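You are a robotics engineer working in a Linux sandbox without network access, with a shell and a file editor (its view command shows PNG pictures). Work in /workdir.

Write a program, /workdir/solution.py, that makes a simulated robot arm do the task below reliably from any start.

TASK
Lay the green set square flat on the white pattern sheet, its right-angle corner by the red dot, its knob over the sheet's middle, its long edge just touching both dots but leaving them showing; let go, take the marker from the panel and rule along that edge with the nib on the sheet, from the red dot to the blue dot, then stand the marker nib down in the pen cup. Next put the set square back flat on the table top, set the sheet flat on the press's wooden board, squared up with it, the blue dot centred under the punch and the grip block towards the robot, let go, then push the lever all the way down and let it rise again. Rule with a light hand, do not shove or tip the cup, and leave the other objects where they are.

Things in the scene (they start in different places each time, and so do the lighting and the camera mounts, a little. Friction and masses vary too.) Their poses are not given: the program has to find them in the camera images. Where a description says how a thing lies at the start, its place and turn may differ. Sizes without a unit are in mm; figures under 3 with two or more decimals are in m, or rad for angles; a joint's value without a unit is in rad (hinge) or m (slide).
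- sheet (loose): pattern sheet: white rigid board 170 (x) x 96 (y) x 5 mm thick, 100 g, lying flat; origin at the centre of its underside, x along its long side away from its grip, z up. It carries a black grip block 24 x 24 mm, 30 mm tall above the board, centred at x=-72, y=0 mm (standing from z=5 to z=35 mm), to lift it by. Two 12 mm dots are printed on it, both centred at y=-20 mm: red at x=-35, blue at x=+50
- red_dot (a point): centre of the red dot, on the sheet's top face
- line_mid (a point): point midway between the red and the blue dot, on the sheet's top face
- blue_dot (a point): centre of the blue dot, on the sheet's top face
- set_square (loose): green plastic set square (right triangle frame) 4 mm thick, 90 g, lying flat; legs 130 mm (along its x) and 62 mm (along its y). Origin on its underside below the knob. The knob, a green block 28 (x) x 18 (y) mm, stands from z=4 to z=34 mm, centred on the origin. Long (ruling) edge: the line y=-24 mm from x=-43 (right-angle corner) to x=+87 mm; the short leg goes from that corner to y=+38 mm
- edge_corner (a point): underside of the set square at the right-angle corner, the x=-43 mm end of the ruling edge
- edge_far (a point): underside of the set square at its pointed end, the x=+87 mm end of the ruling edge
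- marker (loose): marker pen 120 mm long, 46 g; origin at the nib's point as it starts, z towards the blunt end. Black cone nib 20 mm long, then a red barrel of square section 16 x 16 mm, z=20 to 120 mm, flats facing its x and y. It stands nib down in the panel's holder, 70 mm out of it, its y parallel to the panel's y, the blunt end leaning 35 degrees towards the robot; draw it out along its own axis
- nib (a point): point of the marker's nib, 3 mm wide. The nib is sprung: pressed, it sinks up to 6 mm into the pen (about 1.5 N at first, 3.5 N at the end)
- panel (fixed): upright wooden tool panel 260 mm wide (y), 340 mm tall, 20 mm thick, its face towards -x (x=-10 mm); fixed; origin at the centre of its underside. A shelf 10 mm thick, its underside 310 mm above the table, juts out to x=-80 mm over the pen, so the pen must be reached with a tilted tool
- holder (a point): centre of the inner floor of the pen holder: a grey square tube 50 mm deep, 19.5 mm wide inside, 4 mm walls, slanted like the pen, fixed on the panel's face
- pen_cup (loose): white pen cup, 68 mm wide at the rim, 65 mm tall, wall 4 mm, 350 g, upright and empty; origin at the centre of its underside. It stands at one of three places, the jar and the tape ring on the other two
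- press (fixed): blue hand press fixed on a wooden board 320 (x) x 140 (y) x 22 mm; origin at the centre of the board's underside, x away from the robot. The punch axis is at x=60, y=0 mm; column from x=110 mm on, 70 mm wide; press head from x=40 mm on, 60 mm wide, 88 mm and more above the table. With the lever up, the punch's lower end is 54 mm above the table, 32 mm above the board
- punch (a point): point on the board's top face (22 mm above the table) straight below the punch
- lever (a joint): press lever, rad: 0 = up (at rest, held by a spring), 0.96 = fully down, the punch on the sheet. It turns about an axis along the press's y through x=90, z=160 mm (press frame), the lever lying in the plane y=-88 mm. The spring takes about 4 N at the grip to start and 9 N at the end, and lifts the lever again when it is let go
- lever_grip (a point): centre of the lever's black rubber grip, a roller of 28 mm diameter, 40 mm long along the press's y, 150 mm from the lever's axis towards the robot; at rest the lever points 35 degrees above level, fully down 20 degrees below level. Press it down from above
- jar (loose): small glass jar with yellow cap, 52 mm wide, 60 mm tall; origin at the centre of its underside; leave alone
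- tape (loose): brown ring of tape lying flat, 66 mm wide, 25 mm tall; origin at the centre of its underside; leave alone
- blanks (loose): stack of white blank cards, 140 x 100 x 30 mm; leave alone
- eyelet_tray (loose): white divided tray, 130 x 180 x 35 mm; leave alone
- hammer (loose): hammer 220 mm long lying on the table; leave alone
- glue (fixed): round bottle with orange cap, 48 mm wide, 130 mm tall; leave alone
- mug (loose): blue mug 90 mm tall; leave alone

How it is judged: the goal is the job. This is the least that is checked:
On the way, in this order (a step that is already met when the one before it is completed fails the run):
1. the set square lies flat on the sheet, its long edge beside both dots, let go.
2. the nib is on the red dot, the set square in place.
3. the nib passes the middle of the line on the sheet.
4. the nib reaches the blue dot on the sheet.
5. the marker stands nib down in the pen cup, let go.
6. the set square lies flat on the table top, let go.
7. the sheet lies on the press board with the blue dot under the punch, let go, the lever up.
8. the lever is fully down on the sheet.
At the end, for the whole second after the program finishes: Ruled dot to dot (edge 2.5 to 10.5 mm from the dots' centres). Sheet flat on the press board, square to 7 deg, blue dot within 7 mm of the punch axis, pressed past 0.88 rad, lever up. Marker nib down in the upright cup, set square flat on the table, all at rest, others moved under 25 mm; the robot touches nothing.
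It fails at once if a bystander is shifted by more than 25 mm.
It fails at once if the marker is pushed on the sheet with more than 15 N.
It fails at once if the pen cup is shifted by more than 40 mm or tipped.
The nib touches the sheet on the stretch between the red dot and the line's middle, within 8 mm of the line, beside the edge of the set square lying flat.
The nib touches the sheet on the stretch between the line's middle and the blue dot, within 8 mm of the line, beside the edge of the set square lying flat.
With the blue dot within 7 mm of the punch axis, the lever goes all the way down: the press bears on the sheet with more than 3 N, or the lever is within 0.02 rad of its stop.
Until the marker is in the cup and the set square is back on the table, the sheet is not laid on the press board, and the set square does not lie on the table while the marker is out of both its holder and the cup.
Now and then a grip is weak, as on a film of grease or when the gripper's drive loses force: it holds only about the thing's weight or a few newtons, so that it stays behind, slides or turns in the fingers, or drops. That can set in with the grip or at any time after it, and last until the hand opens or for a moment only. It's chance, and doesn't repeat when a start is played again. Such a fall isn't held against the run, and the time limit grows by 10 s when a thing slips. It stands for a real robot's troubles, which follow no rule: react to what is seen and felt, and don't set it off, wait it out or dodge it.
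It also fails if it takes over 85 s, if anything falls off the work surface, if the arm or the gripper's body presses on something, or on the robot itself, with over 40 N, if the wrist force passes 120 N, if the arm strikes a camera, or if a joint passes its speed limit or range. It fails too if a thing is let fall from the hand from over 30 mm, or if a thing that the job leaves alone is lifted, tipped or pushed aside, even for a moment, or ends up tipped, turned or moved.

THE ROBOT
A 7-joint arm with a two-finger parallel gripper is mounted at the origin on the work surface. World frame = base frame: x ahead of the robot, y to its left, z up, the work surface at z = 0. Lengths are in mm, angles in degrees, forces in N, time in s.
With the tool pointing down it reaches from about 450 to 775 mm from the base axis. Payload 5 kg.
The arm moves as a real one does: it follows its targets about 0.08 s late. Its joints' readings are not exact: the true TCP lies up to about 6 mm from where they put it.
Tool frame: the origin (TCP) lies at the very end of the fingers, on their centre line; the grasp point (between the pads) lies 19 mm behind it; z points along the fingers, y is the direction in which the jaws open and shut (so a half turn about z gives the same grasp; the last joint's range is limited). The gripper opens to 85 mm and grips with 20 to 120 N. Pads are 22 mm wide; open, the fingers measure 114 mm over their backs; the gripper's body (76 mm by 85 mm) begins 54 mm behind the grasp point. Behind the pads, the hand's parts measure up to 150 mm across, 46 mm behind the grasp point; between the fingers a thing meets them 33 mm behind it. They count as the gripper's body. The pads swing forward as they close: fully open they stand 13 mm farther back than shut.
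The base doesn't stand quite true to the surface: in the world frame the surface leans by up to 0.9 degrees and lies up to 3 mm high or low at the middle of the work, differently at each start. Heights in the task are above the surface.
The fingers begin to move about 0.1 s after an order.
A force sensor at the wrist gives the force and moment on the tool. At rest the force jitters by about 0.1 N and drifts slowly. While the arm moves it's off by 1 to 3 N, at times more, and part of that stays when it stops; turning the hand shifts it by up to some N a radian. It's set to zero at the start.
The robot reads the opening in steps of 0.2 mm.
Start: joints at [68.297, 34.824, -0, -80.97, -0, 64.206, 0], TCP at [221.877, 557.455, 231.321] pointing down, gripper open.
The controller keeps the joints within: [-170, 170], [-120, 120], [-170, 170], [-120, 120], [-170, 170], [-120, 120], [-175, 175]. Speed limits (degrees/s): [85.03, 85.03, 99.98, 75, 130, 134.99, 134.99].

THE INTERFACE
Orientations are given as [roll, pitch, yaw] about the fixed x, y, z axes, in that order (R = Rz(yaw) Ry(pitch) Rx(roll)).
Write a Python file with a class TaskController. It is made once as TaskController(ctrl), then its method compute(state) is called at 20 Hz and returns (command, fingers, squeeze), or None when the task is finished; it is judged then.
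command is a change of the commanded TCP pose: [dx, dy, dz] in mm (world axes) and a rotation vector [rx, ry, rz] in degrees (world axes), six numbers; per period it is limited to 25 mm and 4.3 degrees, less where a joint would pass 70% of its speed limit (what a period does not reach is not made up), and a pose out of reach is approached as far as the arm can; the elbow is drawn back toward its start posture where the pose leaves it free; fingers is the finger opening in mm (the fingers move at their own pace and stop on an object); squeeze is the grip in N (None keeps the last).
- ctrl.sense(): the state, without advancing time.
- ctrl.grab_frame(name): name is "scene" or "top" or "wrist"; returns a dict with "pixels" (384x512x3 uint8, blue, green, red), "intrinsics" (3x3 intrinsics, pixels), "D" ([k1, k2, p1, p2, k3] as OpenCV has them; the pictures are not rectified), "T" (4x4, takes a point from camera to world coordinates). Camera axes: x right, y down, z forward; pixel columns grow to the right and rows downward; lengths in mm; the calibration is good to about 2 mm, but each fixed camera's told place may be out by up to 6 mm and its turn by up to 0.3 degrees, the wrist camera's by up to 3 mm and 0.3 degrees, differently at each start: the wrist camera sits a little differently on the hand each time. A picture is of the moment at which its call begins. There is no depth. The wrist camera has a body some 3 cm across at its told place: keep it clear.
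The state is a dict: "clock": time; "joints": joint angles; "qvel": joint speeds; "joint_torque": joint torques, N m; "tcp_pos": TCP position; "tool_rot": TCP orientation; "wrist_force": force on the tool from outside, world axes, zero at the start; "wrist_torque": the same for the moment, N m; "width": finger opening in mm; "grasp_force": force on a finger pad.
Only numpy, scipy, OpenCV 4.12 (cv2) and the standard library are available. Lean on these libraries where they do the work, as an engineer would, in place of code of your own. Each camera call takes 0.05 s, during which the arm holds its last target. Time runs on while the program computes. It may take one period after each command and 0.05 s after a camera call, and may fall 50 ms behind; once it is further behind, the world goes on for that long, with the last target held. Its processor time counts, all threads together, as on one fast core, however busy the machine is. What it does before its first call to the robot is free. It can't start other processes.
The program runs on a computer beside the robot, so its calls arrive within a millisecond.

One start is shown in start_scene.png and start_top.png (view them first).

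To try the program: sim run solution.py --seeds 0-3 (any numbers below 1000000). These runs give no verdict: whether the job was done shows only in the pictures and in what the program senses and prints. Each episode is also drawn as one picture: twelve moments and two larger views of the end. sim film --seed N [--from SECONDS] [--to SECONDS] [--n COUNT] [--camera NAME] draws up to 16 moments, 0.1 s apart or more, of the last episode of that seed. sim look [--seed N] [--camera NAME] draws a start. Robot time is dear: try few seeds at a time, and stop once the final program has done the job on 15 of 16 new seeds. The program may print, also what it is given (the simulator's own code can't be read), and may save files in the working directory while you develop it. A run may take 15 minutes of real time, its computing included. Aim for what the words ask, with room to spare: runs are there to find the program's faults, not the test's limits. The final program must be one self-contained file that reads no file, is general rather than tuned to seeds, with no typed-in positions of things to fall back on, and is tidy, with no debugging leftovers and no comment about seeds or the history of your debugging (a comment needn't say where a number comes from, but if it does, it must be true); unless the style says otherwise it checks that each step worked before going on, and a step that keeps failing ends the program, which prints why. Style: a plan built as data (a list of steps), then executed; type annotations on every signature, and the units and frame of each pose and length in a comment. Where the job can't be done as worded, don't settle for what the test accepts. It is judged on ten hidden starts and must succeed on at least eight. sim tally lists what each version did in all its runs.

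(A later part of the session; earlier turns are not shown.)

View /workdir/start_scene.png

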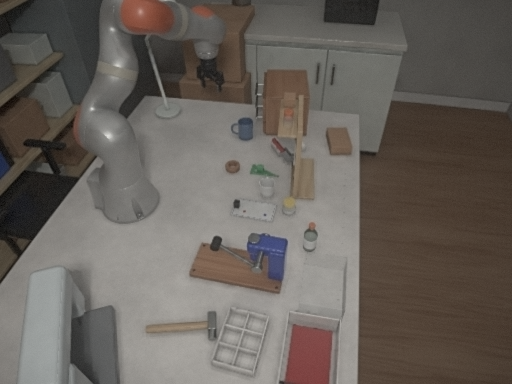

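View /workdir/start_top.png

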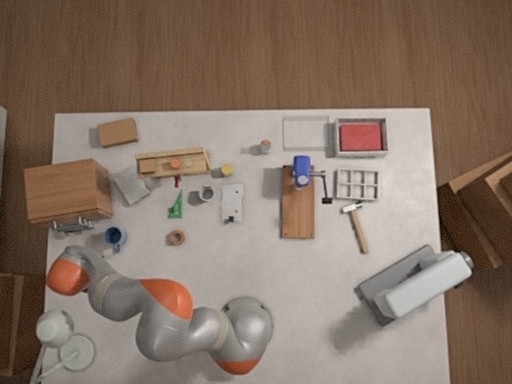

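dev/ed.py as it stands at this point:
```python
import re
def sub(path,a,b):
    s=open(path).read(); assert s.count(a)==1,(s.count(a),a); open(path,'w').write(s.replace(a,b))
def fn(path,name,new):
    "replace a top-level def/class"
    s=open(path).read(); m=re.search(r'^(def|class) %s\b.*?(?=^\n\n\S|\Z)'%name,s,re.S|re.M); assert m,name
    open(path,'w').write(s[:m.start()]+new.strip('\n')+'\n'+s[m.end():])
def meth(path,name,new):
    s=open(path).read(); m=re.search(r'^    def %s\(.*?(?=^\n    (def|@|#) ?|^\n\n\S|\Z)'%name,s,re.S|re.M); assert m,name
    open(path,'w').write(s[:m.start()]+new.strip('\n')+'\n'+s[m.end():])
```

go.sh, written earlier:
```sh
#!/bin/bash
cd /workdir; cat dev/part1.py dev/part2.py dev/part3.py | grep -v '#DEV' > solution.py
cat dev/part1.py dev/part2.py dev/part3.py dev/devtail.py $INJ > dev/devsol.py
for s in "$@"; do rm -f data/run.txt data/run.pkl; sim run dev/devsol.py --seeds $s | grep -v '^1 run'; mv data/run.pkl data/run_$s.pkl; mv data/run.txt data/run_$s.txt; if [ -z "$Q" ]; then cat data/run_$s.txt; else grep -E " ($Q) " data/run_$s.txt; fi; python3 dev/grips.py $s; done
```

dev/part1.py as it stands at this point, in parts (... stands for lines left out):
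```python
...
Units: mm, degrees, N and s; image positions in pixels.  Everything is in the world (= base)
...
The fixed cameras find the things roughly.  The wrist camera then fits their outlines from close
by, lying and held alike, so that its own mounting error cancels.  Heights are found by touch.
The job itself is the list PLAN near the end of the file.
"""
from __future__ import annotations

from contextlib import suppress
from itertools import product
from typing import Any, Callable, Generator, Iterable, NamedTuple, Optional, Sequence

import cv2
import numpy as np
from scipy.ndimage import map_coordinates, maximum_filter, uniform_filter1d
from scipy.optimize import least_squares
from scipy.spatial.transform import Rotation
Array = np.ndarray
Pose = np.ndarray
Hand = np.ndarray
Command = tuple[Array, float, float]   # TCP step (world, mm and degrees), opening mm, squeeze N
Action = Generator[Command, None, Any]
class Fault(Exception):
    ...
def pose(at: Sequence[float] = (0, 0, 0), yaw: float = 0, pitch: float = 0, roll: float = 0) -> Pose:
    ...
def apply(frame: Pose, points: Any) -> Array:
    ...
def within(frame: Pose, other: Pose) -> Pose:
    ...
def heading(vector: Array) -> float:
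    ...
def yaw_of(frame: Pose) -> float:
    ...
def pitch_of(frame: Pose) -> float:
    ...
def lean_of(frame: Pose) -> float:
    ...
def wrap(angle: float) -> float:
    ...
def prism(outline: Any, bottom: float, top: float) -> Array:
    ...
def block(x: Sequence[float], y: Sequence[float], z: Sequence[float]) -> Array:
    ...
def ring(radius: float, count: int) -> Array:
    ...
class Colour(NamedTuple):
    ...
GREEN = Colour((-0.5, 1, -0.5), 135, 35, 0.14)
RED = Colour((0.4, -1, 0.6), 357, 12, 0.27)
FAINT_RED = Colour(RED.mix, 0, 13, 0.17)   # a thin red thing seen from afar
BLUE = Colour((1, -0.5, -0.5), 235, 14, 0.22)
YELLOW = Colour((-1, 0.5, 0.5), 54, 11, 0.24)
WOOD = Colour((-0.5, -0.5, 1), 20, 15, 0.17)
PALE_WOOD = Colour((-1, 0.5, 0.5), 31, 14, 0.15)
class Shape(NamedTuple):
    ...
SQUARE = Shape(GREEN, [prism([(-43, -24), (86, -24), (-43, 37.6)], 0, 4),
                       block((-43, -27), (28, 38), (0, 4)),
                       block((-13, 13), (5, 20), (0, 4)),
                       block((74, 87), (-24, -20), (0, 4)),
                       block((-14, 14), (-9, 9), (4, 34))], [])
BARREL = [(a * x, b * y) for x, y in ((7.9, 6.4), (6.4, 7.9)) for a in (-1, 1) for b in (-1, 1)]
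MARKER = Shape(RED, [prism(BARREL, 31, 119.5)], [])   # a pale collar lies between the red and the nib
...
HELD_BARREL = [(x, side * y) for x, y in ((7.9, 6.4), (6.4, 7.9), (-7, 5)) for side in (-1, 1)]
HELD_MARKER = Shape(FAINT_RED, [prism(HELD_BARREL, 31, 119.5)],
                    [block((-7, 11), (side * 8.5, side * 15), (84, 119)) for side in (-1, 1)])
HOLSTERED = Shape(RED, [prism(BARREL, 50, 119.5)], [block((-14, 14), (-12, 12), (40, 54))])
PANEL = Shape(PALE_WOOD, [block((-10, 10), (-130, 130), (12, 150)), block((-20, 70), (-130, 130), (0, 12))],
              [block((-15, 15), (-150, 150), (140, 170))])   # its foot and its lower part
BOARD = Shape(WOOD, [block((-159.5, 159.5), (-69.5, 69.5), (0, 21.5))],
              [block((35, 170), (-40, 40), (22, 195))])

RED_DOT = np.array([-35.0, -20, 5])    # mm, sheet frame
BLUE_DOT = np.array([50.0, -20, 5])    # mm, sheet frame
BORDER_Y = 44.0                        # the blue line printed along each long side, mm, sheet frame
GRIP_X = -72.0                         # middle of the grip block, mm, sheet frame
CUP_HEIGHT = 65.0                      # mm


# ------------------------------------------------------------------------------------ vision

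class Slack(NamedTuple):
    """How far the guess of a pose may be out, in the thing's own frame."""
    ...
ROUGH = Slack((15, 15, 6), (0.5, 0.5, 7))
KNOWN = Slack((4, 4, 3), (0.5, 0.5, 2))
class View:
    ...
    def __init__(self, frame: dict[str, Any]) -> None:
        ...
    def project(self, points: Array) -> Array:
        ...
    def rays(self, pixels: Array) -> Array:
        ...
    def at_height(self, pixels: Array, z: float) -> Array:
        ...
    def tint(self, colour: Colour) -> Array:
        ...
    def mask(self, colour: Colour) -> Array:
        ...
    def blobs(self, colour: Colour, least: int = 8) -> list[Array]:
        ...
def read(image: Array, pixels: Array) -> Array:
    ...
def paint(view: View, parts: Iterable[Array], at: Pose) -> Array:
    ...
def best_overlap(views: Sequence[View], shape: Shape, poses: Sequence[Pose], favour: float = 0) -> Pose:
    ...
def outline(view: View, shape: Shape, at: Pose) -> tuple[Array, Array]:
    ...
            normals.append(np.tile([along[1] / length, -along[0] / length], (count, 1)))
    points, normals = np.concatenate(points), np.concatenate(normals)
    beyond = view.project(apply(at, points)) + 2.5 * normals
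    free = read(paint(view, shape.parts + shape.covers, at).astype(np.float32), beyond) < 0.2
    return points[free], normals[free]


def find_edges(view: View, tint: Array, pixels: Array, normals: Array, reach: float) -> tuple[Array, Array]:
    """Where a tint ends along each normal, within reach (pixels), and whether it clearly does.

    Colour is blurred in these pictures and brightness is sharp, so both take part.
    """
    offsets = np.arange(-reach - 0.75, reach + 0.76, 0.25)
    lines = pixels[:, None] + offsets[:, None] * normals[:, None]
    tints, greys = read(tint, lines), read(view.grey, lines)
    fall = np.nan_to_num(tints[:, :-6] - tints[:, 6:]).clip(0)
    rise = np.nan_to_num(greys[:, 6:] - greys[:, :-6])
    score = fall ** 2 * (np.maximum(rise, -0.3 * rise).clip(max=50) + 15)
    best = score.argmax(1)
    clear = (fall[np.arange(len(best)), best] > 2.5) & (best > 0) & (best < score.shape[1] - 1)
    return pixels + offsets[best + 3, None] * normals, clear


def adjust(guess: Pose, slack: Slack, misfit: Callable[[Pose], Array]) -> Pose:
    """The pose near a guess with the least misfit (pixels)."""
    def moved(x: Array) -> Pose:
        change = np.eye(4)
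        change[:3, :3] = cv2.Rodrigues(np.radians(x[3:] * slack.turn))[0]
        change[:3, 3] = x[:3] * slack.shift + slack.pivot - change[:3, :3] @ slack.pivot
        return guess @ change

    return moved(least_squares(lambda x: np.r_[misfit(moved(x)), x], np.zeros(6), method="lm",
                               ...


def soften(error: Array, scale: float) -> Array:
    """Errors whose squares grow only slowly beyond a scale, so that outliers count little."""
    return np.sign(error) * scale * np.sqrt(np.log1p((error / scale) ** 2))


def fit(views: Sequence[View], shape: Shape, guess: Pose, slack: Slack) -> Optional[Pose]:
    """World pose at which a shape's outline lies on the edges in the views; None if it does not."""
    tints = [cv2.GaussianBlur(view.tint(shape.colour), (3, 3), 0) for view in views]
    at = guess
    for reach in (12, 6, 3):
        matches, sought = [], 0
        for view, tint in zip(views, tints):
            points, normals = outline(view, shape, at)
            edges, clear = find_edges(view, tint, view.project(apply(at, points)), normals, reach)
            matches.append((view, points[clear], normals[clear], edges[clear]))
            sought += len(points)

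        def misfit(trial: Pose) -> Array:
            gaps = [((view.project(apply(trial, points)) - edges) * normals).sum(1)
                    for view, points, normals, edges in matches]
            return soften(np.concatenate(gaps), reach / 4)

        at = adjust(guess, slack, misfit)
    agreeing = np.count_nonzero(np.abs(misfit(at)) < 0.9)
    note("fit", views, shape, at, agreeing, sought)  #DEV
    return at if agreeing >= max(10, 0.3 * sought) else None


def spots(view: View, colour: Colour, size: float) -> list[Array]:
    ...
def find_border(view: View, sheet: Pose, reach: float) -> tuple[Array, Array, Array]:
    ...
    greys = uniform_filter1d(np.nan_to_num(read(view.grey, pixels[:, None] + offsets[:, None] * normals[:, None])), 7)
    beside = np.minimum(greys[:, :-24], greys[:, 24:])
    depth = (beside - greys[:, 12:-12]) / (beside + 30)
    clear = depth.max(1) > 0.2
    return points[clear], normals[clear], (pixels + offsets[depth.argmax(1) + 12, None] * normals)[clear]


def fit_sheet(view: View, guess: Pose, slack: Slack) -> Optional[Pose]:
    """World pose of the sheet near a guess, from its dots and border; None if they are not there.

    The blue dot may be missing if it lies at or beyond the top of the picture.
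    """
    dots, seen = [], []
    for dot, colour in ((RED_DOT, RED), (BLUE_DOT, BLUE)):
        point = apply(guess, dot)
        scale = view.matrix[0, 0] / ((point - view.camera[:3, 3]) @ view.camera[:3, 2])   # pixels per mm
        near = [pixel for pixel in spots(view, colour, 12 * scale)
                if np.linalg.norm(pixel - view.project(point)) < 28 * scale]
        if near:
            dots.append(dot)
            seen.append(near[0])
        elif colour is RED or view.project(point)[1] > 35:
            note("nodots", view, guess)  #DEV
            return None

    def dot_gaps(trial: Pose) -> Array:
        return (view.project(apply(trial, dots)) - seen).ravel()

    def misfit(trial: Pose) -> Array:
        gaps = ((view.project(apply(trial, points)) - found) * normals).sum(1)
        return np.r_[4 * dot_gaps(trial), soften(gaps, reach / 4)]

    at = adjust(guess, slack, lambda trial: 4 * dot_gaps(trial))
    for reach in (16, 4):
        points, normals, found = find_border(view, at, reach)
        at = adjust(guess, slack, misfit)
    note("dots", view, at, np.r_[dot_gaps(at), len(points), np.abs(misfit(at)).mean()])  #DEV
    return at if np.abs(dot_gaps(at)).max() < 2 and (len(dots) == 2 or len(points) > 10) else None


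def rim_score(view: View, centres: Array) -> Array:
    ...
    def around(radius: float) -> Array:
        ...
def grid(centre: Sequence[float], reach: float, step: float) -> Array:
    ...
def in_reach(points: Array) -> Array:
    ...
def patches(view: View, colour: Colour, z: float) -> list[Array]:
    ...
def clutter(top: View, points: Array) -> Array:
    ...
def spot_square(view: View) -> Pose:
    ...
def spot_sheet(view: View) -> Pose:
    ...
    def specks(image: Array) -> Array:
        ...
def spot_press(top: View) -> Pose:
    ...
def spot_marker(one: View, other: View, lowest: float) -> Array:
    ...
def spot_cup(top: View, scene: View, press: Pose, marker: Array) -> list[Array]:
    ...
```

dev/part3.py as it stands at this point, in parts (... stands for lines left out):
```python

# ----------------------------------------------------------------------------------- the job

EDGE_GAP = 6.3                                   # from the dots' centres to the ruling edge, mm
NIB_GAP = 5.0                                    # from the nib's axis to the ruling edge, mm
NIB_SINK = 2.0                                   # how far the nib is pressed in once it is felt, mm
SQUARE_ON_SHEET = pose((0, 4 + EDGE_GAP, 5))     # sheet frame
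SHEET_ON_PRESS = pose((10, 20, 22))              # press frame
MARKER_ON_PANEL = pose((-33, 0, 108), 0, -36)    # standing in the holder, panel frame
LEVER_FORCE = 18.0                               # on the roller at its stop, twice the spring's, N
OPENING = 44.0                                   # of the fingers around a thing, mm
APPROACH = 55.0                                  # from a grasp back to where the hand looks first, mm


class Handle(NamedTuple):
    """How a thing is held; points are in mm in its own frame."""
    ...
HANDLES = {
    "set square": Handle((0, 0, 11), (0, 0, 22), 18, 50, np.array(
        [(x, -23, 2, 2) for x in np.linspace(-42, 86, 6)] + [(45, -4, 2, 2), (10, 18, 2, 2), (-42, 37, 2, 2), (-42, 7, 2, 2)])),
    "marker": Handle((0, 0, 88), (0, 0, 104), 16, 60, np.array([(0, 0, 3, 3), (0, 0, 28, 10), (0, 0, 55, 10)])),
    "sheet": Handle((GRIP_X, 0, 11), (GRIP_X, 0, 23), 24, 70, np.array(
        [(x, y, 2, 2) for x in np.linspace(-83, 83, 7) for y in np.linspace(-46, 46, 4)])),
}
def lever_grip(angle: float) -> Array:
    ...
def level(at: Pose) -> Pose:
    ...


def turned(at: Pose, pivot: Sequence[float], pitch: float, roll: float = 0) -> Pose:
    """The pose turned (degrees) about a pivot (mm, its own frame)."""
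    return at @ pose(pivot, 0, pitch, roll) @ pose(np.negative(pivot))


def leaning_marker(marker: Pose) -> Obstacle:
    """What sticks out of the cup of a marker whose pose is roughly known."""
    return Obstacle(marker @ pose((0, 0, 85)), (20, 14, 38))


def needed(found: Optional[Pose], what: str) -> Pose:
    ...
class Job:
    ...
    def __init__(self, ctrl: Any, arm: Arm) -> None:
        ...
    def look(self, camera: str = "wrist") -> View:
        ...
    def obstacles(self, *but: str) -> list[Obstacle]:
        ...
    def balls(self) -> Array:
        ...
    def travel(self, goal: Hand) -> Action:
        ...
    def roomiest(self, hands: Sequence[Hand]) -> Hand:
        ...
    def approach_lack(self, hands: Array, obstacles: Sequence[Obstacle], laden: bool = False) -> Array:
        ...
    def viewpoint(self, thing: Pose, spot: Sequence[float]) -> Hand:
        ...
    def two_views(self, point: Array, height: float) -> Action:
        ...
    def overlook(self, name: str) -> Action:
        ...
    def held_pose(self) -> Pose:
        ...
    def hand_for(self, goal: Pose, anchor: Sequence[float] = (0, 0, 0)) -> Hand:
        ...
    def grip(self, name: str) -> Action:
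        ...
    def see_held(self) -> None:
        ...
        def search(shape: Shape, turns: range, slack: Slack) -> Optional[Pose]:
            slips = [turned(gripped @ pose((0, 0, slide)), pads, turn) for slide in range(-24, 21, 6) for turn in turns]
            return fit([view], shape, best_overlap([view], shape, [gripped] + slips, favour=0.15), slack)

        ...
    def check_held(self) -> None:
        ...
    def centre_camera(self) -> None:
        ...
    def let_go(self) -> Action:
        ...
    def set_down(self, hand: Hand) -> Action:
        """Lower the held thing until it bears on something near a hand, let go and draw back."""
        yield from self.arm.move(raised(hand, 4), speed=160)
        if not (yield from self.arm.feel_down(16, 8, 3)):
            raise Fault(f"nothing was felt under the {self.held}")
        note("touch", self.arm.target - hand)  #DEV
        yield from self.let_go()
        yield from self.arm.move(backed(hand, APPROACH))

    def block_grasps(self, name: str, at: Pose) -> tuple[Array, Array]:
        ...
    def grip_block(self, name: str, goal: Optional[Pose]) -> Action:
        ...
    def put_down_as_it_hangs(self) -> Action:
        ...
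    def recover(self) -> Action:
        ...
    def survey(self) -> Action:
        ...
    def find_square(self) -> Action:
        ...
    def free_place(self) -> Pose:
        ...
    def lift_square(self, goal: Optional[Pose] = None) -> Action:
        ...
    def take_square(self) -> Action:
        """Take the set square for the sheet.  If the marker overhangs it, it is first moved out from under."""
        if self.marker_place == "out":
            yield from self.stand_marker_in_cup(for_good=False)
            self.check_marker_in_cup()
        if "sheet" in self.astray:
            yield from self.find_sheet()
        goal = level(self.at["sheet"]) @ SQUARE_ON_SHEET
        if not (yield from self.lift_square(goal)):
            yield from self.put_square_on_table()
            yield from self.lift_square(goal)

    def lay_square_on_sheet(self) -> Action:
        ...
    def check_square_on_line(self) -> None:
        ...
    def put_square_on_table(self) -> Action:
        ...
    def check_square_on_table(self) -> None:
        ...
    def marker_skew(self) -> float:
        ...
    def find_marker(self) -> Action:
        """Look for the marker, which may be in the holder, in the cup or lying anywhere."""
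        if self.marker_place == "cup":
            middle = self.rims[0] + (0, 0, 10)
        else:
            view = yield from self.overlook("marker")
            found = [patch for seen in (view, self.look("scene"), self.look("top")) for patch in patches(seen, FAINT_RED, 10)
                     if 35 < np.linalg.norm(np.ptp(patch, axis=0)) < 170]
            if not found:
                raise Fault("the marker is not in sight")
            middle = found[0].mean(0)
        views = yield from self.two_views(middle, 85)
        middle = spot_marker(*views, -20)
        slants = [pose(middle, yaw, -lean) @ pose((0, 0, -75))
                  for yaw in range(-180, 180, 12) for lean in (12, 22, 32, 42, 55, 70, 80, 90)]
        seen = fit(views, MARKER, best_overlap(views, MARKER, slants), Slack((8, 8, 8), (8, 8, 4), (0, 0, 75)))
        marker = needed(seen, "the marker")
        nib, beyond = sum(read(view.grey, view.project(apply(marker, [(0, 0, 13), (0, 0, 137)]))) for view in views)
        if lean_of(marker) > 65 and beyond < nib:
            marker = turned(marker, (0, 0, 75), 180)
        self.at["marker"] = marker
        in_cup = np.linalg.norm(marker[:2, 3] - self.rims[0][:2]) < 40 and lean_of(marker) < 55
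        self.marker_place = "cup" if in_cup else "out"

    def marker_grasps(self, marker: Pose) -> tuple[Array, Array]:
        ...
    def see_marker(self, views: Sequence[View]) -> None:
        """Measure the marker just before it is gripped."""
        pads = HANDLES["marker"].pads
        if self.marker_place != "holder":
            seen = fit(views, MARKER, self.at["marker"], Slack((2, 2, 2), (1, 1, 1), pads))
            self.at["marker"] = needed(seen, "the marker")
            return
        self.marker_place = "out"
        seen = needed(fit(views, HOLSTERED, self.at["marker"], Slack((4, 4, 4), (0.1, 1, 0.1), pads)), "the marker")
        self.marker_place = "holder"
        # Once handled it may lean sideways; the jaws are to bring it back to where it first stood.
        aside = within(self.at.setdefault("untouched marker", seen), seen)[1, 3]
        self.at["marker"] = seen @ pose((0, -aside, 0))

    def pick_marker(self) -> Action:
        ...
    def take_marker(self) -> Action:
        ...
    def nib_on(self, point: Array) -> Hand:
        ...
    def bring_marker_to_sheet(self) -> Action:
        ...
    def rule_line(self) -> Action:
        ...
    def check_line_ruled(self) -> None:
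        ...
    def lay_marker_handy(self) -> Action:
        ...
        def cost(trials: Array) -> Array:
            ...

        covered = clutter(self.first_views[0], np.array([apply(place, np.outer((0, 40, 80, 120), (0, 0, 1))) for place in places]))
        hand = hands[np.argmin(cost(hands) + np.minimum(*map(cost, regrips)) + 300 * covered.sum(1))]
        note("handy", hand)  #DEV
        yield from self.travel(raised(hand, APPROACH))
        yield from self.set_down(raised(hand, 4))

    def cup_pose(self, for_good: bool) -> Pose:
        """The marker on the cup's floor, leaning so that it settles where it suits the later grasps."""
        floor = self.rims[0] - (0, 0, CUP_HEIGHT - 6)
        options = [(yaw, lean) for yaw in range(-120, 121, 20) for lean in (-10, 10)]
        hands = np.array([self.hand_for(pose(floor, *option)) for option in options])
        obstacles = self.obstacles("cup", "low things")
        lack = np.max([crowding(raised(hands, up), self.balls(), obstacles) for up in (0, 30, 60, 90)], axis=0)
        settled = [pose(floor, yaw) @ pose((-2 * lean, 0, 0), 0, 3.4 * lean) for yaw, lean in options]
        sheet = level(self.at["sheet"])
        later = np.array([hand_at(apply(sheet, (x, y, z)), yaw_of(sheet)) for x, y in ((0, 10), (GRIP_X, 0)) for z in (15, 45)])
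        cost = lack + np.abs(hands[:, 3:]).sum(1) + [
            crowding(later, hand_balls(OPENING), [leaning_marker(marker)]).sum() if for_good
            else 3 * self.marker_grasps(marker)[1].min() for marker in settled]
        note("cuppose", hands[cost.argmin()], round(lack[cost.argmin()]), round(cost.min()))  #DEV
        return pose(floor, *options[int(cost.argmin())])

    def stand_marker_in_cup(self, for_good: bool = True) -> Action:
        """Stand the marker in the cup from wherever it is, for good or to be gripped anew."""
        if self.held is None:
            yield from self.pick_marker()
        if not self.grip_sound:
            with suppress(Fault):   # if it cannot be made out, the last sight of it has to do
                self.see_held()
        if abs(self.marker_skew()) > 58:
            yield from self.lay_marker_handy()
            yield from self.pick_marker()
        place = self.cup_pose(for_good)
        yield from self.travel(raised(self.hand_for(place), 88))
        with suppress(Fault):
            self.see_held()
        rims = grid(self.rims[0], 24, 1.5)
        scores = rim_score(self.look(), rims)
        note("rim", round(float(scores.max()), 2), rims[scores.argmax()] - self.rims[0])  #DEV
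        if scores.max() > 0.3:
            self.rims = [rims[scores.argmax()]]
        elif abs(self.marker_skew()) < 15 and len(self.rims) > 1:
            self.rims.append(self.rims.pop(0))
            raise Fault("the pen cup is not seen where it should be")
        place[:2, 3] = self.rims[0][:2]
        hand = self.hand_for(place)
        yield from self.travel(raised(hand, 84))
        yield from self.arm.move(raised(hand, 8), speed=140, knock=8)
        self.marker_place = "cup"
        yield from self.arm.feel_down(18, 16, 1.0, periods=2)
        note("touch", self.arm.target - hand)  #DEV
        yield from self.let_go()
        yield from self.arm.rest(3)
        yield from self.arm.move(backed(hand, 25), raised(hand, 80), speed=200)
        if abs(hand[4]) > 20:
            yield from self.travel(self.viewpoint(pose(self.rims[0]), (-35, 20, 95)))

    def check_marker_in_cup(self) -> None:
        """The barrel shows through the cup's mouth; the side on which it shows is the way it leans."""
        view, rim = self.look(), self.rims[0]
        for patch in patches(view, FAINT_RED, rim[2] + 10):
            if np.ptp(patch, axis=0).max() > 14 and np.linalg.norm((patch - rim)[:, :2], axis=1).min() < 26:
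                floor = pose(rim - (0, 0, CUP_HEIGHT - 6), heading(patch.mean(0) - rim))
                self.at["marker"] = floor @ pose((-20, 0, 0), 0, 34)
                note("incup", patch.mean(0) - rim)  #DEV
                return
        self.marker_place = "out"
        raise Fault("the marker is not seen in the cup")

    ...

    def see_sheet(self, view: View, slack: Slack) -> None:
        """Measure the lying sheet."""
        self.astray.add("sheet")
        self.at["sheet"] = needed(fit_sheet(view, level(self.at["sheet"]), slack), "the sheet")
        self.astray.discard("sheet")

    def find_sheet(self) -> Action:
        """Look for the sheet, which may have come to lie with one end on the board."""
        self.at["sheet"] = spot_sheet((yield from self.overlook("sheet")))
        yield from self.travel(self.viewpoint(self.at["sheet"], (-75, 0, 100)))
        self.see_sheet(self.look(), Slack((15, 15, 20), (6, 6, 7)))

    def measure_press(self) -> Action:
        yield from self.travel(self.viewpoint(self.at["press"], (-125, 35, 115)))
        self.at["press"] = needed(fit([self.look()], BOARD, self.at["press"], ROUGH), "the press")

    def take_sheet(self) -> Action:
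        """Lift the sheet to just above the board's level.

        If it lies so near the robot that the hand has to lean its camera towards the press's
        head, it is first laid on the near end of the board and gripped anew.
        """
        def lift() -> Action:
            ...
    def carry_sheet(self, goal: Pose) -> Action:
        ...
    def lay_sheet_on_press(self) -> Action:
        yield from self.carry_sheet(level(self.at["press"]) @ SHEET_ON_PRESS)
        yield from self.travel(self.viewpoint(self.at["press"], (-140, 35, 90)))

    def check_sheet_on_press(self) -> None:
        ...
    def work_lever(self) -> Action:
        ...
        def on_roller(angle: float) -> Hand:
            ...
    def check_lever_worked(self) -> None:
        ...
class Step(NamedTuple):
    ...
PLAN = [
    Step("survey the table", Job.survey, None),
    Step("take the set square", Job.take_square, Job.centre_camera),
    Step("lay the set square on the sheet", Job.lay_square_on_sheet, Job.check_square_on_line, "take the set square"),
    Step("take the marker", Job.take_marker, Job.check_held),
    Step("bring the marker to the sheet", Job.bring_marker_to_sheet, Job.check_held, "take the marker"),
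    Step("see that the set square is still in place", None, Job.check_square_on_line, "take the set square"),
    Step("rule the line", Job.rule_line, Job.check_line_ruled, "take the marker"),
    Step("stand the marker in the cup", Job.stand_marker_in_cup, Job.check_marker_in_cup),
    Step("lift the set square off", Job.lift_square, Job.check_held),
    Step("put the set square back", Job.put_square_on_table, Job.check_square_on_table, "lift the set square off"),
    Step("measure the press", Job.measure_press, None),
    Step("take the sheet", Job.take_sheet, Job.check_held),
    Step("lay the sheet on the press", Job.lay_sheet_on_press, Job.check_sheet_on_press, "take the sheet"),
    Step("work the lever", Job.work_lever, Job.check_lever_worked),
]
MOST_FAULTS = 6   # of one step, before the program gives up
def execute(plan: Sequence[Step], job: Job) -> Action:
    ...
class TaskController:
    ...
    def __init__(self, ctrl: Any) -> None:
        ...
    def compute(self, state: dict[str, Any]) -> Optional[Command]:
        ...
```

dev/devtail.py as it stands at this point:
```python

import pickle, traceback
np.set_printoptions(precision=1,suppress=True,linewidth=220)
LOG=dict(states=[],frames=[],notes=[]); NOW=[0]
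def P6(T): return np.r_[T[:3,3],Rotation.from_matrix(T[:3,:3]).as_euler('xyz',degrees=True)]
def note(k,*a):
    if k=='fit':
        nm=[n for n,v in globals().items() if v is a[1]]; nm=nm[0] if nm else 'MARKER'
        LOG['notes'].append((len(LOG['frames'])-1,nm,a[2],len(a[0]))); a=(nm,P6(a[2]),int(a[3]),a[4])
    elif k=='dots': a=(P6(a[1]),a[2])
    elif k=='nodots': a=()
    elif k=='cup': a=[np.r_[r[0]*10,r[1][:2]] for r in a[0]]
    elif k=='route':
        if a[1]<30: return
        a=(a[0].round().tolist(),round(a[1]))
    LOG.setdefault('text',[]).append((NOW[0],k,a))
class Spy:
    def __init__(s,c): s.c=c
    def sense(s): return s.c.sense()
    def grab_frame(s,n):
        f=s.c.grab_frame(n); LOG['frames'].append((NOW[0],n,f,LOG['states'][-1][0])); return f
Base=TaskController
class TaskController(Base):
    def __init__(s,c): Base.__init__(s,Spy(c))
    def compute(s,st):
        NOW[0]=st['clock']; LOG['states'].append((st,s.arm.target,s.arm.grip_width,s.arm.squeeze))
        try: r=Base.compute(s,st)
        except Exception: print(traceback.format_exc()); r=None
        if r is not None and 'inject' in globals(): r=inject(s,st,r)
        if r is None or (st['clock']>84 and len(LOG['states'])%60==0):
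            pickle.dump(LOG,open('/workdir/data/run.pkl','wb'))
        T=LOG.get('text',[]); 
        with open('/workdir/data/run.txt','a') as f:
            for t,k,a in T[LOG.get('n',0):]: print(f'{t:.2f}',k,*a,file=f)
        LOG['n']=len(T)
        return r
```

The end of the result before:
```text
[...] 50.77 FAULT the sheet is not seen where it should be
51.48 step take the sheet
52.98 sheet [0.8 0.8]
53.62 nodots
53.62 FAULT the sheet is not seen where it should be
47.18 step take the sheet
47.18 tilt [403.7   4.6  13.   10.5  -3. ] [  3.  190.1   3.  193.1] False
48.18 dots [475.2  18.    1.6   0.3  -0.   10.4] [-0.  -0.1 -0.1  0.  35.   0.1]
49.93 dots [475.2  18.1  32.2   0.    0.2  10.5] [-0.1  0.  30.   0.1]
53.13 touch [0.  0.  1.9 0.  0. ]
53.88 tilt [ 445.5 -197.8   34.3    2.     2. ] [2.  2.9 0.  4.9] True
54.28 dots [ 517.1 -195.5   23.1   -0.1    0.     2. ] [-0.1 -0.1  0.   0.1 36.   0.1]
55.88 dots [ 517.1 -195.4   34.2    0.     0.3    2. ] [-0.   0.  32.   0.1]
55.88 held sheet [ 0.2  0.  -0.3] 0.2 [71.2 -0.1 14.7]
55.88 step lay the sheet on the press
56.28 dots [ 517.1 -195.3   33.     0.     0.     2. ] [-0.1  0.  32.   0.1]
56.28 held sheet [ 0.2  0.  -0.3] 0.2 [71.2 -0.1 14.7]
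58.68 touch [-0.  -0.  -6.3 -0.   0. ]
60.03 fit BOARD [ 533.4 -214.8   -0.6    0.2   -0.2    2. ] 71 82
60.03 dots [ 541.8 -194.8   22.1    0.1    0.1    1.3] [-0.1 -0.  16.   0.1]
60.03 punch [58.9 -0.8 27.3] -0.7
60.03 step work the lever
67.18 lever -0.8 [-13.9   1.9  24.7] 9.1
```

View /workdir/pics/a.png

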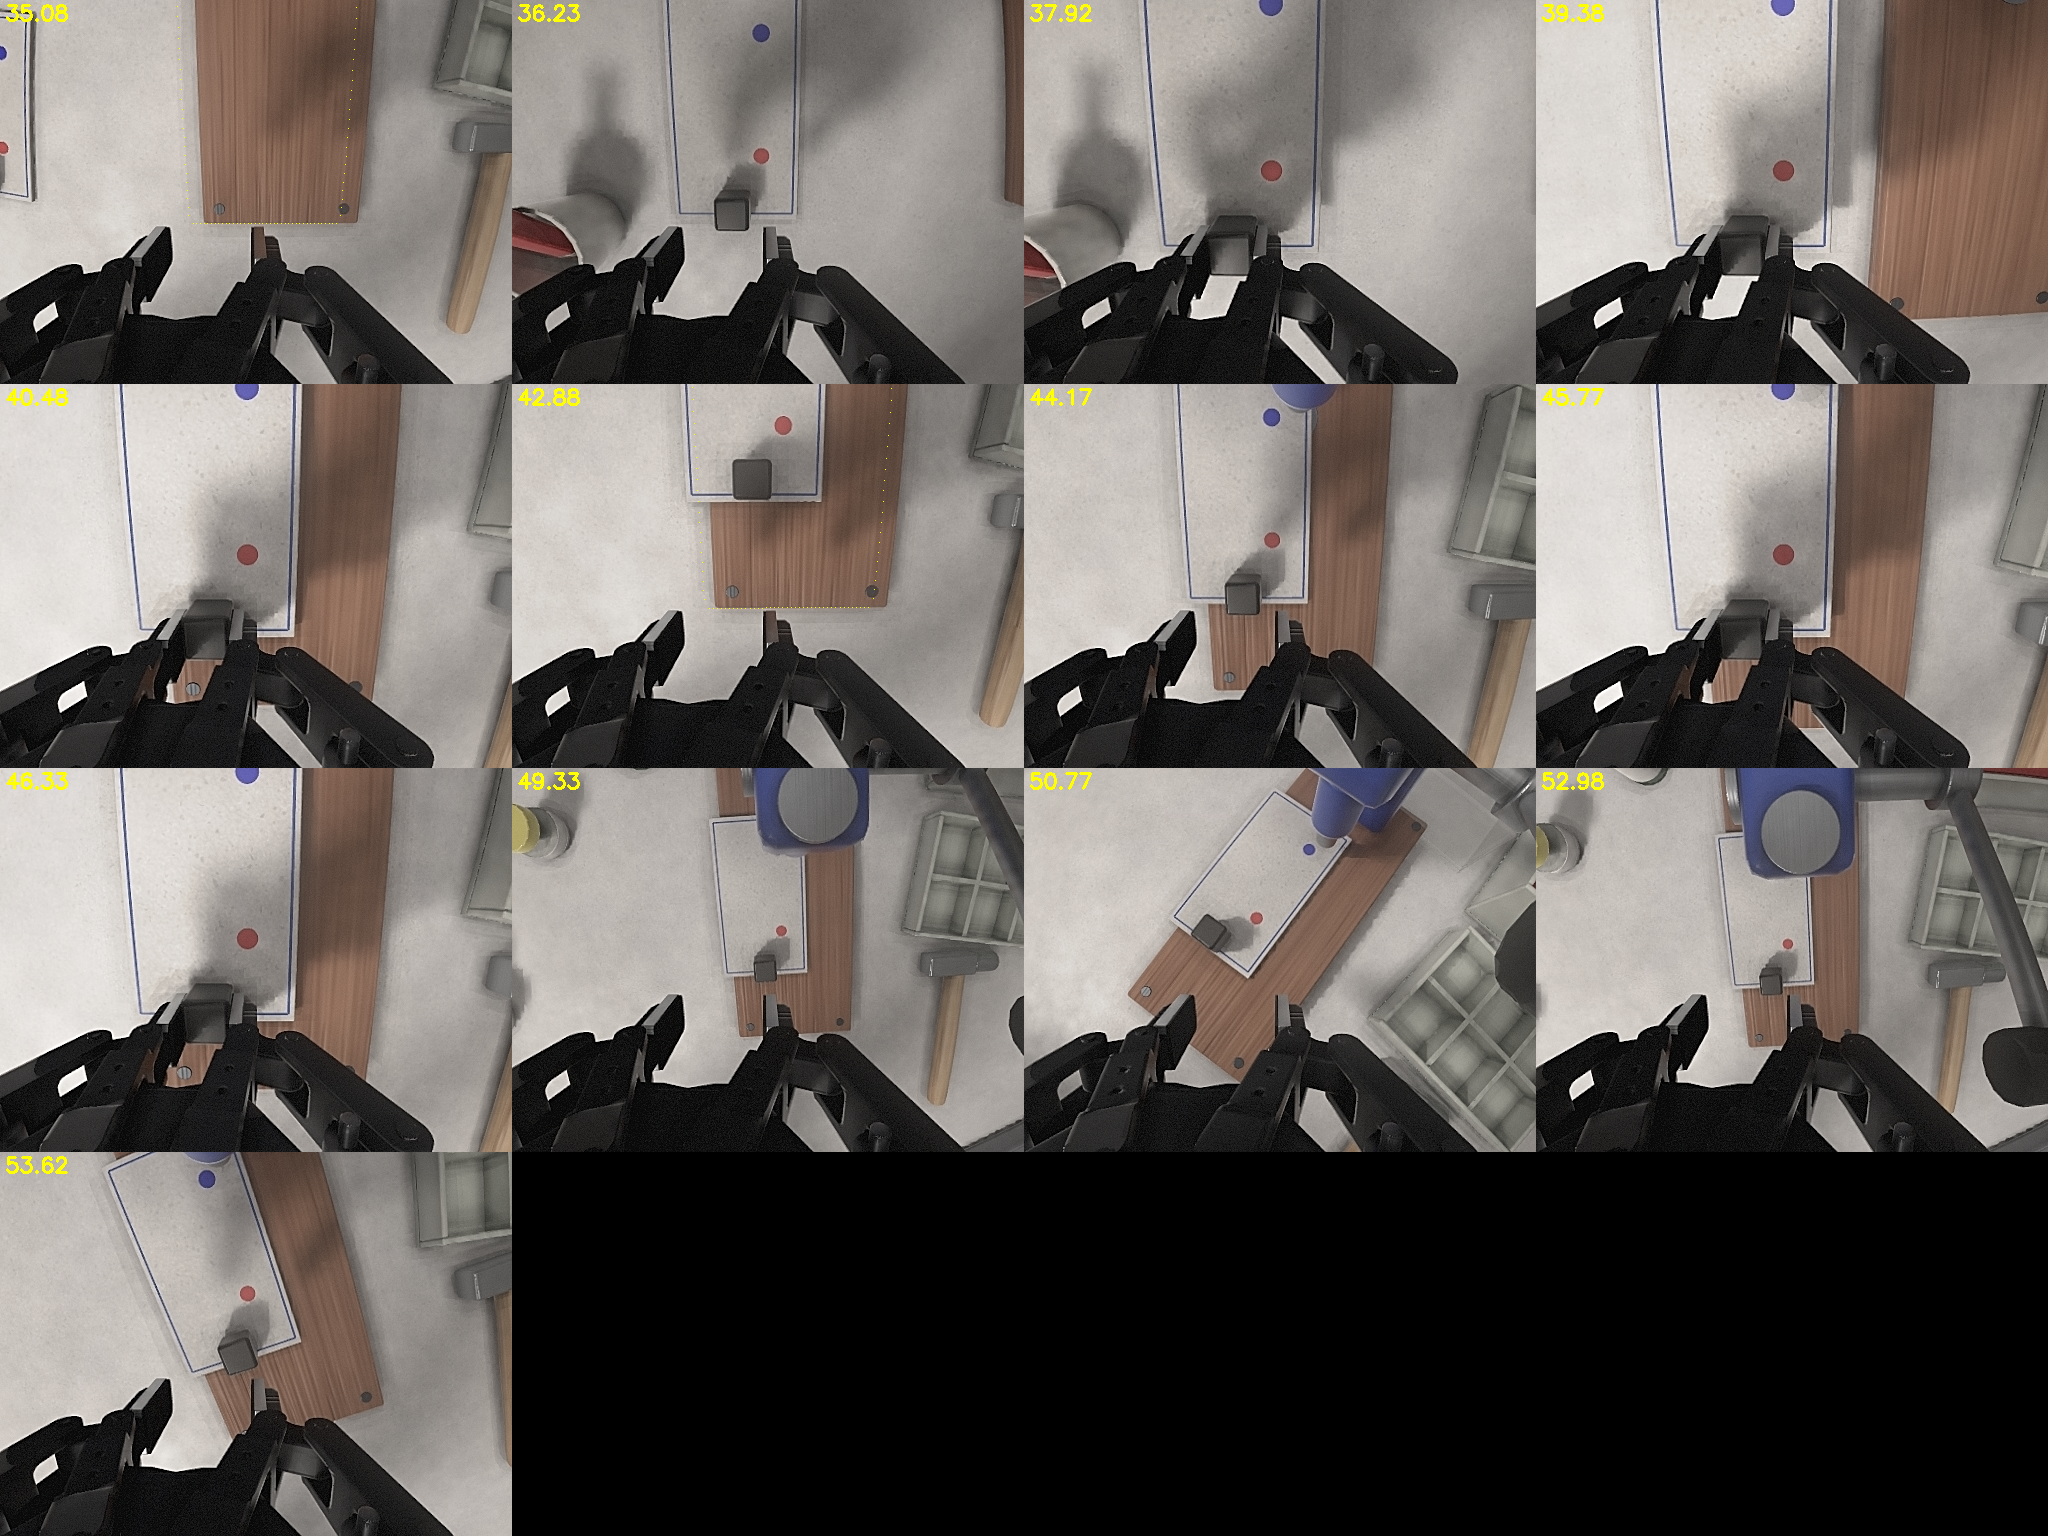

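```bash
cd /workdir/dev; python3 - <<'E'
from ed import *
p='part1.py'
fn(p,'find_edges','''
def find_edges(view: View, tint: Array, pixels: Array, normals: Array, reach: float) -> tuple[Array, Array]:
    """Where a tint ends along each normal, within reach (pixels), and whether it clearly does.

    Colour is blurred in these pictures and brightness is sharp, so both take part.
    """
    def across(profiles: Array, quarters: int) -> tuple[Array, Array]:
        return tuple(np.roll(profiles, shift, 1)[:, 10:-10] for shift in (quarters, -quarters))

    offsets = np.arange(-reach - 2.5, reach + 2.51, 0.25)
    lines = pixels[:, None] + offsets[:, None] * normals[:, None]
    tints, greys = read(tint, lines), read(view.grey, lines)
    inside, outside = across(tints, 10)
    fall = np.nan_to_num(np.subtract(*across(tints, 3))).clip(0) * (outside < 0.55 * inside)
    rise = -np.nan_to_num(np.subtract(*across(greys, 3)))
    score = fall ** 2 * (np.maximum(rise, -0.3 * rise).clip(max=50) + 15)
    best = score.argmax(1)
    clear = (fall[np.arange(len(best)), best] > 2.5) & (best > 0) & (best < score.shape[1] - 1)
    return pixels + offsets[best + 10, None] * normals, clear
''')
sub(p,'''slack: Slack) -> Optional[Pose]:
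    """World pose at which a shape's outline lies on the edges in the views; None if it does not."""''','''slack: Slack, share: float = 0.55) -> Optional[Pose]:
    """World pose at which at least a share of a shape's outline lies on edges in the views, or None."""''')
sub(p,'''    at = guess
    for reach in (12, 6, 3):''','''    distance = np.linalg.norm(apply(guess, slack.pivot) - views[0].camera[:3, 3])
    widest = np.clip(2.2 * max(slack.shift) * views[0].matrix[0, 0] / distance, 10, 40)   # pixels
    at = guess
    for reach in np.geomspace(widest, 3, 4).round():''')
sub(p,"            sought += len(points)\n","            sought += np.count_nonzero(np.isfinite(read(view.grey, edges)))\n")
sub(p,"0.3 * sought","share * sought")
sub(p,'''
    The blue dot may be missing if it lies at or beyond the top of the picture.
''','''
    The border can stand in for the blue dot, which may be out of the picture or behind the press.
''')
sub(p,"< 28 * scale]","< (20 + 2 * max(slack.shift)) * scale]")
sub(p,"elif colour is RED or view.project(point)[1] > 35:","elif colour is RED:")
sub(p,"    return at if np.abs(dot_gaps(at)).max() < 2 and (len(dots) == 2 or len(points) > 10) else None","    on_border = np.count_nonzero(np.abs(misfit(at)[2 * len(dots):]) < 0.9)\n    return at if np.abs(dot_gaps(at)).max() < 2 and on_border >= (6 if len(dots) == 2 else 11) else None")
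p='part3.py'
sub(p,"favour=0.15), slack)","favour=0.15), slack, share=0.3)")
sub(p,"Slack((8, 8, 8), (8, 8, 4), (0, 0, 75)))","Slack((8, 8, 8), (8, 8, 4), (0, 0, 75)), 0.4)")
sub(p,"(1, 1, 1), pads))","(1, 1, 1), pads), 0.35)")
sub(p,"(0.1, 1, 0.1), pads))","(0.1, 1, 0.1), pads), 0.4)")
sub(p,"EDGE_GAP = 6.3","EDGE_GAP = 6.0")
sub(p,'''        yield from self.arm.move(raised(hand, 4), speed=160)
        if not (yield from self.arm.feel_down(16, 8, 3)):
            raise Fault(f"nothing was felt under the {self.held}")
''','''        yield from self.arm.move(raised(hand, 5), speed=140, knock=12)
        yield from self.arm.feel_down(16, 9, 3)   # in a weak grip it lands unfelt, sliding up the fingers
''')
meth(p,'find_sheet','''
    def find_sheet(self) -> Action:
        """Look for the sheet, which may have come to lie with one side on the board."""
        wide = Slack((25, 25, 20), (6, 6, 10))
        yield from self.travel(self.viewpoint(self.at["sheet"], (-80, 15, 90)))
        try:
            self.see_sheet(self.look(), wide)
        except Fault:
            self.at["sheet"] = spot_sheet((yield from self.overlook("sheet")))
            yield from self.travel(self.viewpoint(self.at["sheet"], (-80, 15, 110)))
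            self.see_sheet(self.look(), wide)
''')
sub(p,"(-125, 35, 115)","(-140, 30, 125)")
sub(p,"(-140, 35, 90)","(-130, 35, 100)")
meth(p,'cup_pose','''
    def cup_pose(self, for_good: bool) -> Pose:
        """The marker on the cup's floor, leaning so that it settles where it suits the later grasps."""
        floor = self.rims[0] - (0, 0, CUP_DEPTH)
        options = list(product(range(-120, 121, 20), (-26, -18, -10, 10, 18, 26)))
        places = [in_cup(floor, yaw, lean) for yaw, lean in options]
        hands = np.array([self.hand_for(place) for place in places])
        outwards = np.array([(*place[:3, 2], 0, 0) for place in places])
        obstacles = self.obstacles("cup", "low things")
        lack = np.max([crowding(hands + out * outwards, self.balls(), obstacles) for out in (0, 30, 60, 92)], axis=0)
        sheet = level(self.at["sheet"])
        later = np.array([hand_at(apply(sheet, (x, y, z)), yaw_of(sheet), -6)
                          for x, y in ((0, 10), (GRIP_X, 0)) for z in (15, 45)])

        @cache
        def trouble(yaw: float, way: float) -> float:
            settled = in_cup(floor, yaw, way * SETTLED_LEAN)
            if for_good:
                return crowding(later, hand_balls(OPENING), [leaning_marker(settled)]).max()
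            return 3 * self.marker_grasps(settled)[1].min()

        cost = 2 * lack + np.abs(hands[:, 3:]).sum(1) + [trouble(yaw, np.sign(lean)) for yaw, lean in options]
        note("cuppose", hands[cost.argmin()], round(lack[cost.argmin()]), round(cost.min()))  #DEV
        return places[int(cost.argmin())]
''')
sub('part1.py',"from itertools","from functools import cache\nfrom itertools")
sub('part1.py',"CUP_HEIGHT = 65.0                      # mm","CUP_HEIGHT, CUP_DEPTH = 65.0, 59.0     # mm")
sub(p,"LEVER_FORCE = 18.0","SETTLED_LEAN = 34.0                              # of the marker left in the cup, degrees\nLEVER_FORCE = 18.0")
sub(p,"def leaning_marker(",'''def in_cup(floor: Array, yaw: float, lean: float) -> Pose:
    """The marker standing across a cup's floor (its middle, world, mm), leaning along a heading (degrees)."""
    return pose(floor, yaw) @ pose((-0.55 * lean, 0, 0), 0, lean)


def leaning_marker(''')
sub(p,"        in_cup = np.linalg","        cupped = np.linalg"); sub(p,'"cup" if in_cup else','"cup" if cupped else')
sub(p,'''                floor = pose(rim - (0, 0, CUP_HEIGHT - 6), heading(patch.mean(0) - rim))
                self.at["marker"] = floor @ pose((-20, 0, 0), 0, 34)''','''                self.at["marker"] = in_cup(rim - (0, 0, CUP_DEPTH), heading(patch.mean(0) - rim), SETTLED_LEAN)''')
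s=open(p).read(); a=s.index("        place = self.cup_pose(for_good)"); b=s.index("    def check_marker_in_cup")
s=s[:a]+'''        place, rim = self.cup_pose(for_good), self.rims[0]
        yield from self.travel(self.hand_for(place @ pose((0, 0, 92))))
        with suppress(Fault):
            self.see_held()
        self.see_cup()
        place = pose(self.rims[0] - rim) @ place
        above, inside, home = (self.hand_for(place @ pose((0, 0, out))) for out in (80, 8, 0))
        yield from self.arm.move(above)
        self.marker_place = "cup"
        yield from self.arm.move(inside, speed=140, knock=8)
        yield from self.arm.feel_down(18, 16, 1.0, periods=2)
        note("touch", self.arm.target - home)  #DEV
        yield from self.let_go()
        yield from self.arm.rest(3)
        yield from self.arm.move(backed(home, 80), speed=200)
        if abs(home[4]) > 28:
            yield from self.travel(self.viewpoint(pose(self.rims[0]), (-35, 20, 95)))

'''+s[b:]
open(p,'w').write(s)
sub(p,"    def stand_marker_in_cup(",'''    def see_cup(self) -> None:
        """Measure the rim below the held marker; if there is none, turn to the next likeliest place."""
        rims = grid(self.rims[0], 27, 1.5)
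        scores = rim_score(self.look(), rims)
        note("rim", round(float(scores.max()), 2), rims[scores.argmax()] - self.rims[0])  #DEV
        if scores.max() > 0.35:
            self.rims = [rims[scores.argmax()]]
        elif len(self.rims) > 1 and self.marker_skew() > -15:   # beyond that skew the hand hides the cup
            self.rims.append(self.rims.pop(0))
            raise Fault("the pen cup is not seen where it should be")

    def stand_marker_in_cup(''')
sub('devtail.py',"        if r is not None and 'inject'",'''        j=s.job
        if 'panel' in j.at and 'marker' in j.at:
            B=hand_balls(st['width']); B[-1,3]=15; C=apply(s.arm.tool,B[:,:3])
            for oi,o in enumerate(j.obstacles('low things')):
                x,y,z=(np.abs((C-o.centre[:3,3])@o.centre[:3,:3])-o.half).T
                sd=np.hypot(x.clip(0),y.clip(0))+np.maximum(x,y).clip(max=0)-o.radius
                g=np.hypot(sd.clip(0),z.clip(0))+np.maximum(sd,z).clip(max=0)-B[:,3]
                for nm,v in(('cam',g[-1]),('body',g[6:-1].min())):
                    if v<LOG.get(nm,(99,))[0]: LOG[nm]=(round(float(v)),round(st['clock'],1),o.half)
        if r is None: print('gaps cam',LOG.get('cam'),'body',LOG.get('body'))
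        if r is not None and 'inject\'''')
E
export Q='FAULT|gaps|nib|sink|lever|punch|route|makeup|rim|cuppose'; ./go.sh 1 12 29 20
```

```text
seed 1: ran (52.14 s, 0.24 s of it while the program computed)
  peaks (forces smoothed over 0.04 s; joint_speed as a share of its limit): {'wrist_N': 32.04, 'joint_speed': 0.54}
  printed:
    Done.
    gaps cam (12, 48.3, (84, 20, 14)) body (-31, 48.6, (84, 20, 14))
seed 1 drawn, picture: /workdir/pics/film_57_1.png
8.47 gaps [6.4 6.6] [-0.8 10.5  5.4]
15.22 gaps [6.6 6.3] [-0.7 10.5  5.2]
17.62 sink -3.1
21.82 nib [2.1 2.  1.9 2.2] 2.8
22.27 cuppose [445.6 155.   90.5   0.   -8.2] 0 8
23.27 rim 0.83 [  7.5 -12.    0. ]
43.54 punch [59.5 -0.3 28.3] -0.1
50.79 lever -0.8 [-15.7   2.   23.7] 8.8
grips: 3.7-7.3s F49..53 w16.9..16.9 | 12.1-25.1s F60..60 w15.1..15.1 | 28.3-32.3s F49..52 w16.9..16.9 | 37.5-42.2s F69..70 w22.7..22.7
seed 12: ran (67.28 s, 0.33 s of it while the program computed)
  peaks (forces smoothed over 0.04 s; joint_speed as a share of its limit): {'wrist_N': 32.39, 'joint_speed': 0.66}
  printed:
    15.5 s, bring the marker to the sheet: the held marker is not seen where it should be
    Done.
    gaps cam (13, 63.5, (84, 20, 14)) body (-34, 63.7, (84, 20, 14))
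seed 12 drawn, picture: /workdir/pics/film_58_12.png
4.34 route [[442.0, 270.0, 71.0, 0.0, 8.0], [442.0, 270.0, 102.0, 0.0, 8.0], [491.0, 79.0, 102.0, -6.0, 7.0], [531.0, 79.0, 102.0, -6.0, 7.0]] 47
8.74 gaps [7.1 6.7] [ 0.1 11.   5.3]
15.54 FAULT the held marker is not seen where it should be
16.14 cuppose [533.8 172.7  84.  -20.   27.7] 0 99
17.71 rim 0.83 [-3.  3.  0.]
26.26 route [[476.0, 196.0, 161.0, -20.0, 34.0], [476.0, 196.0, 231.0, -20.0, 34.0], [505.0, 12.0, 231.0, -3.0, -0.0], [505.0, 12.0, 151.0, -3.0, -0.0]] 1216
28.21 gaps [7.  6.8] [-0.1 11.   5.1]
30.61 sink -3.5
34.81 nib [2.1 2.3 2.5 3. ] 3.1
35.26 cuppose [530.5 175.8  84.5 -20.   28.5] 0 48
37.21 rim 0.88 [ 1.5 -1.5  0. ]
41.86 makeup [ 0.   1.2 -0.4 -0.1  0.2] [   4.3   39.3    0.7 -101.2   -2.5   33.4    9.6]
58.58 punch [60.2  0.2 27.9] 0.0
65.92 lever -2.1 [-15.1   3.3  27.2] 9.2
grips: 3.7-7.5s F49..50 w16.9..16.9 | 12.3-19.5s F60..60 w15.1..15.1 | 24.5-39.0s F59..59 w15.1..15.1 | 43.7-47.9s F49..51 w16.9..16.9 | 53.1-57.2s F69..69 w22.5..22.5
seed 29: ran (58.07 s, 0.22 s of it while the program computed)
  peaks (forces smoothed over 0.04 s; joint_speed as a share of its limit): {'wrist_N': 30.37, 'joint_speed': 0.57}
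  printed:
    Done.
    gaps cam (13, 54.3, (84, 20, 14)) body (-33, 54.5, (84, 20, 14))
seed 29 drawn, picture: /workdir/pics/film_59_29.png
8.60 gaps [7.3 6.5] [ 0.2 11.   5. ]
15.75 gaps [7.2 6.7] [-0.1 11.   5. ]
18.05 sink -2.2
22.25 nib [2.  2.2 2.5 2.3] 3.3
22.70 cuppose [626.1  55.   85.    0.   25.9] 0 26
23.55 rim 0.84 [3. 0. 0.]
49.62 punch [59.6  1.1 26.6] 0.3
56.72 lever -0.8 [-14.1  -0.7  25.4] 9.0
grips: 3.8-7.3s F49..50 w17.0..17.0 | 12.5-25.3s F3..64 w15.0..16.0 | 28.5-32.4s F49..50 w16.9..16.9 | 38.5-42.5s F68..72 w22.5..22.5 | 44.9-48.3s F8..69 w22.5..24.1
seed 20: ran (81.92 s, 0.52 s of it while the program computed)
  peaks (forces smoothed over 0.04 s; joint_speed as a share of its limit): {'wrist_N': 30.08, 'joint_speed': 0.64}
  printed:
    15.9 s, bring the marker to the sheet: the held marker is not seen where it should be
    29.4 s, bring the marker to the sheet: the held marker is not seen where it should be
    Done.
    gaps cam (13, 77.6, (84, 20, 14)) body (-34, 78.3, (84, 20, 14))
seed 20 drawn, picture: /workdir/pics/film_60_20.png
8.84 gaps [6.9 6.6] [ 0.  10.8  5.3]
15.94 FAULT the held marker is not seen where it should be
16.54 cuppose [448.4 200.6  92.  -40.   11.2] 0 131
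17.95 rim 0.72 [ 6. 15.  0.]
29.35 FAULT the held marker is not seen where it should be
29.95 cuppose [454.3 215.6  90.6 -40.   11.8] 0 133
31.41 rim 0.78 [0. 0. 0.]
43.23 gaps [7.  6.6] [-0.2 10.9  5.2]
45.58 sink -2.6
49.77 nib [2.1 2.3 2.6 2.5] 3.6
50.23 cuppose [452.  210.   91.    0.   11.2] 0 11
51.73 rim 0.81 [ 0.  -1.5  0. ]
73.36 punch [60.4 -0.2 28.5] -0.1
80.51 lever -0.4 [-12.7   2.1  25.3] 8.7
grips: 3.9-7.6s F49..50 w17.0..17.0 | 12.7-19.4s F60..60 w15.1..15.1 | 25.2-33.5s F60..60 w15.3..15.3 | 39.3-53.7s F60..60 w15.1..15.1 | 57.3-61.8s F49..50 w17.0..17.0 | 67.5-72.0s F68..70 w22.5..22.5
```

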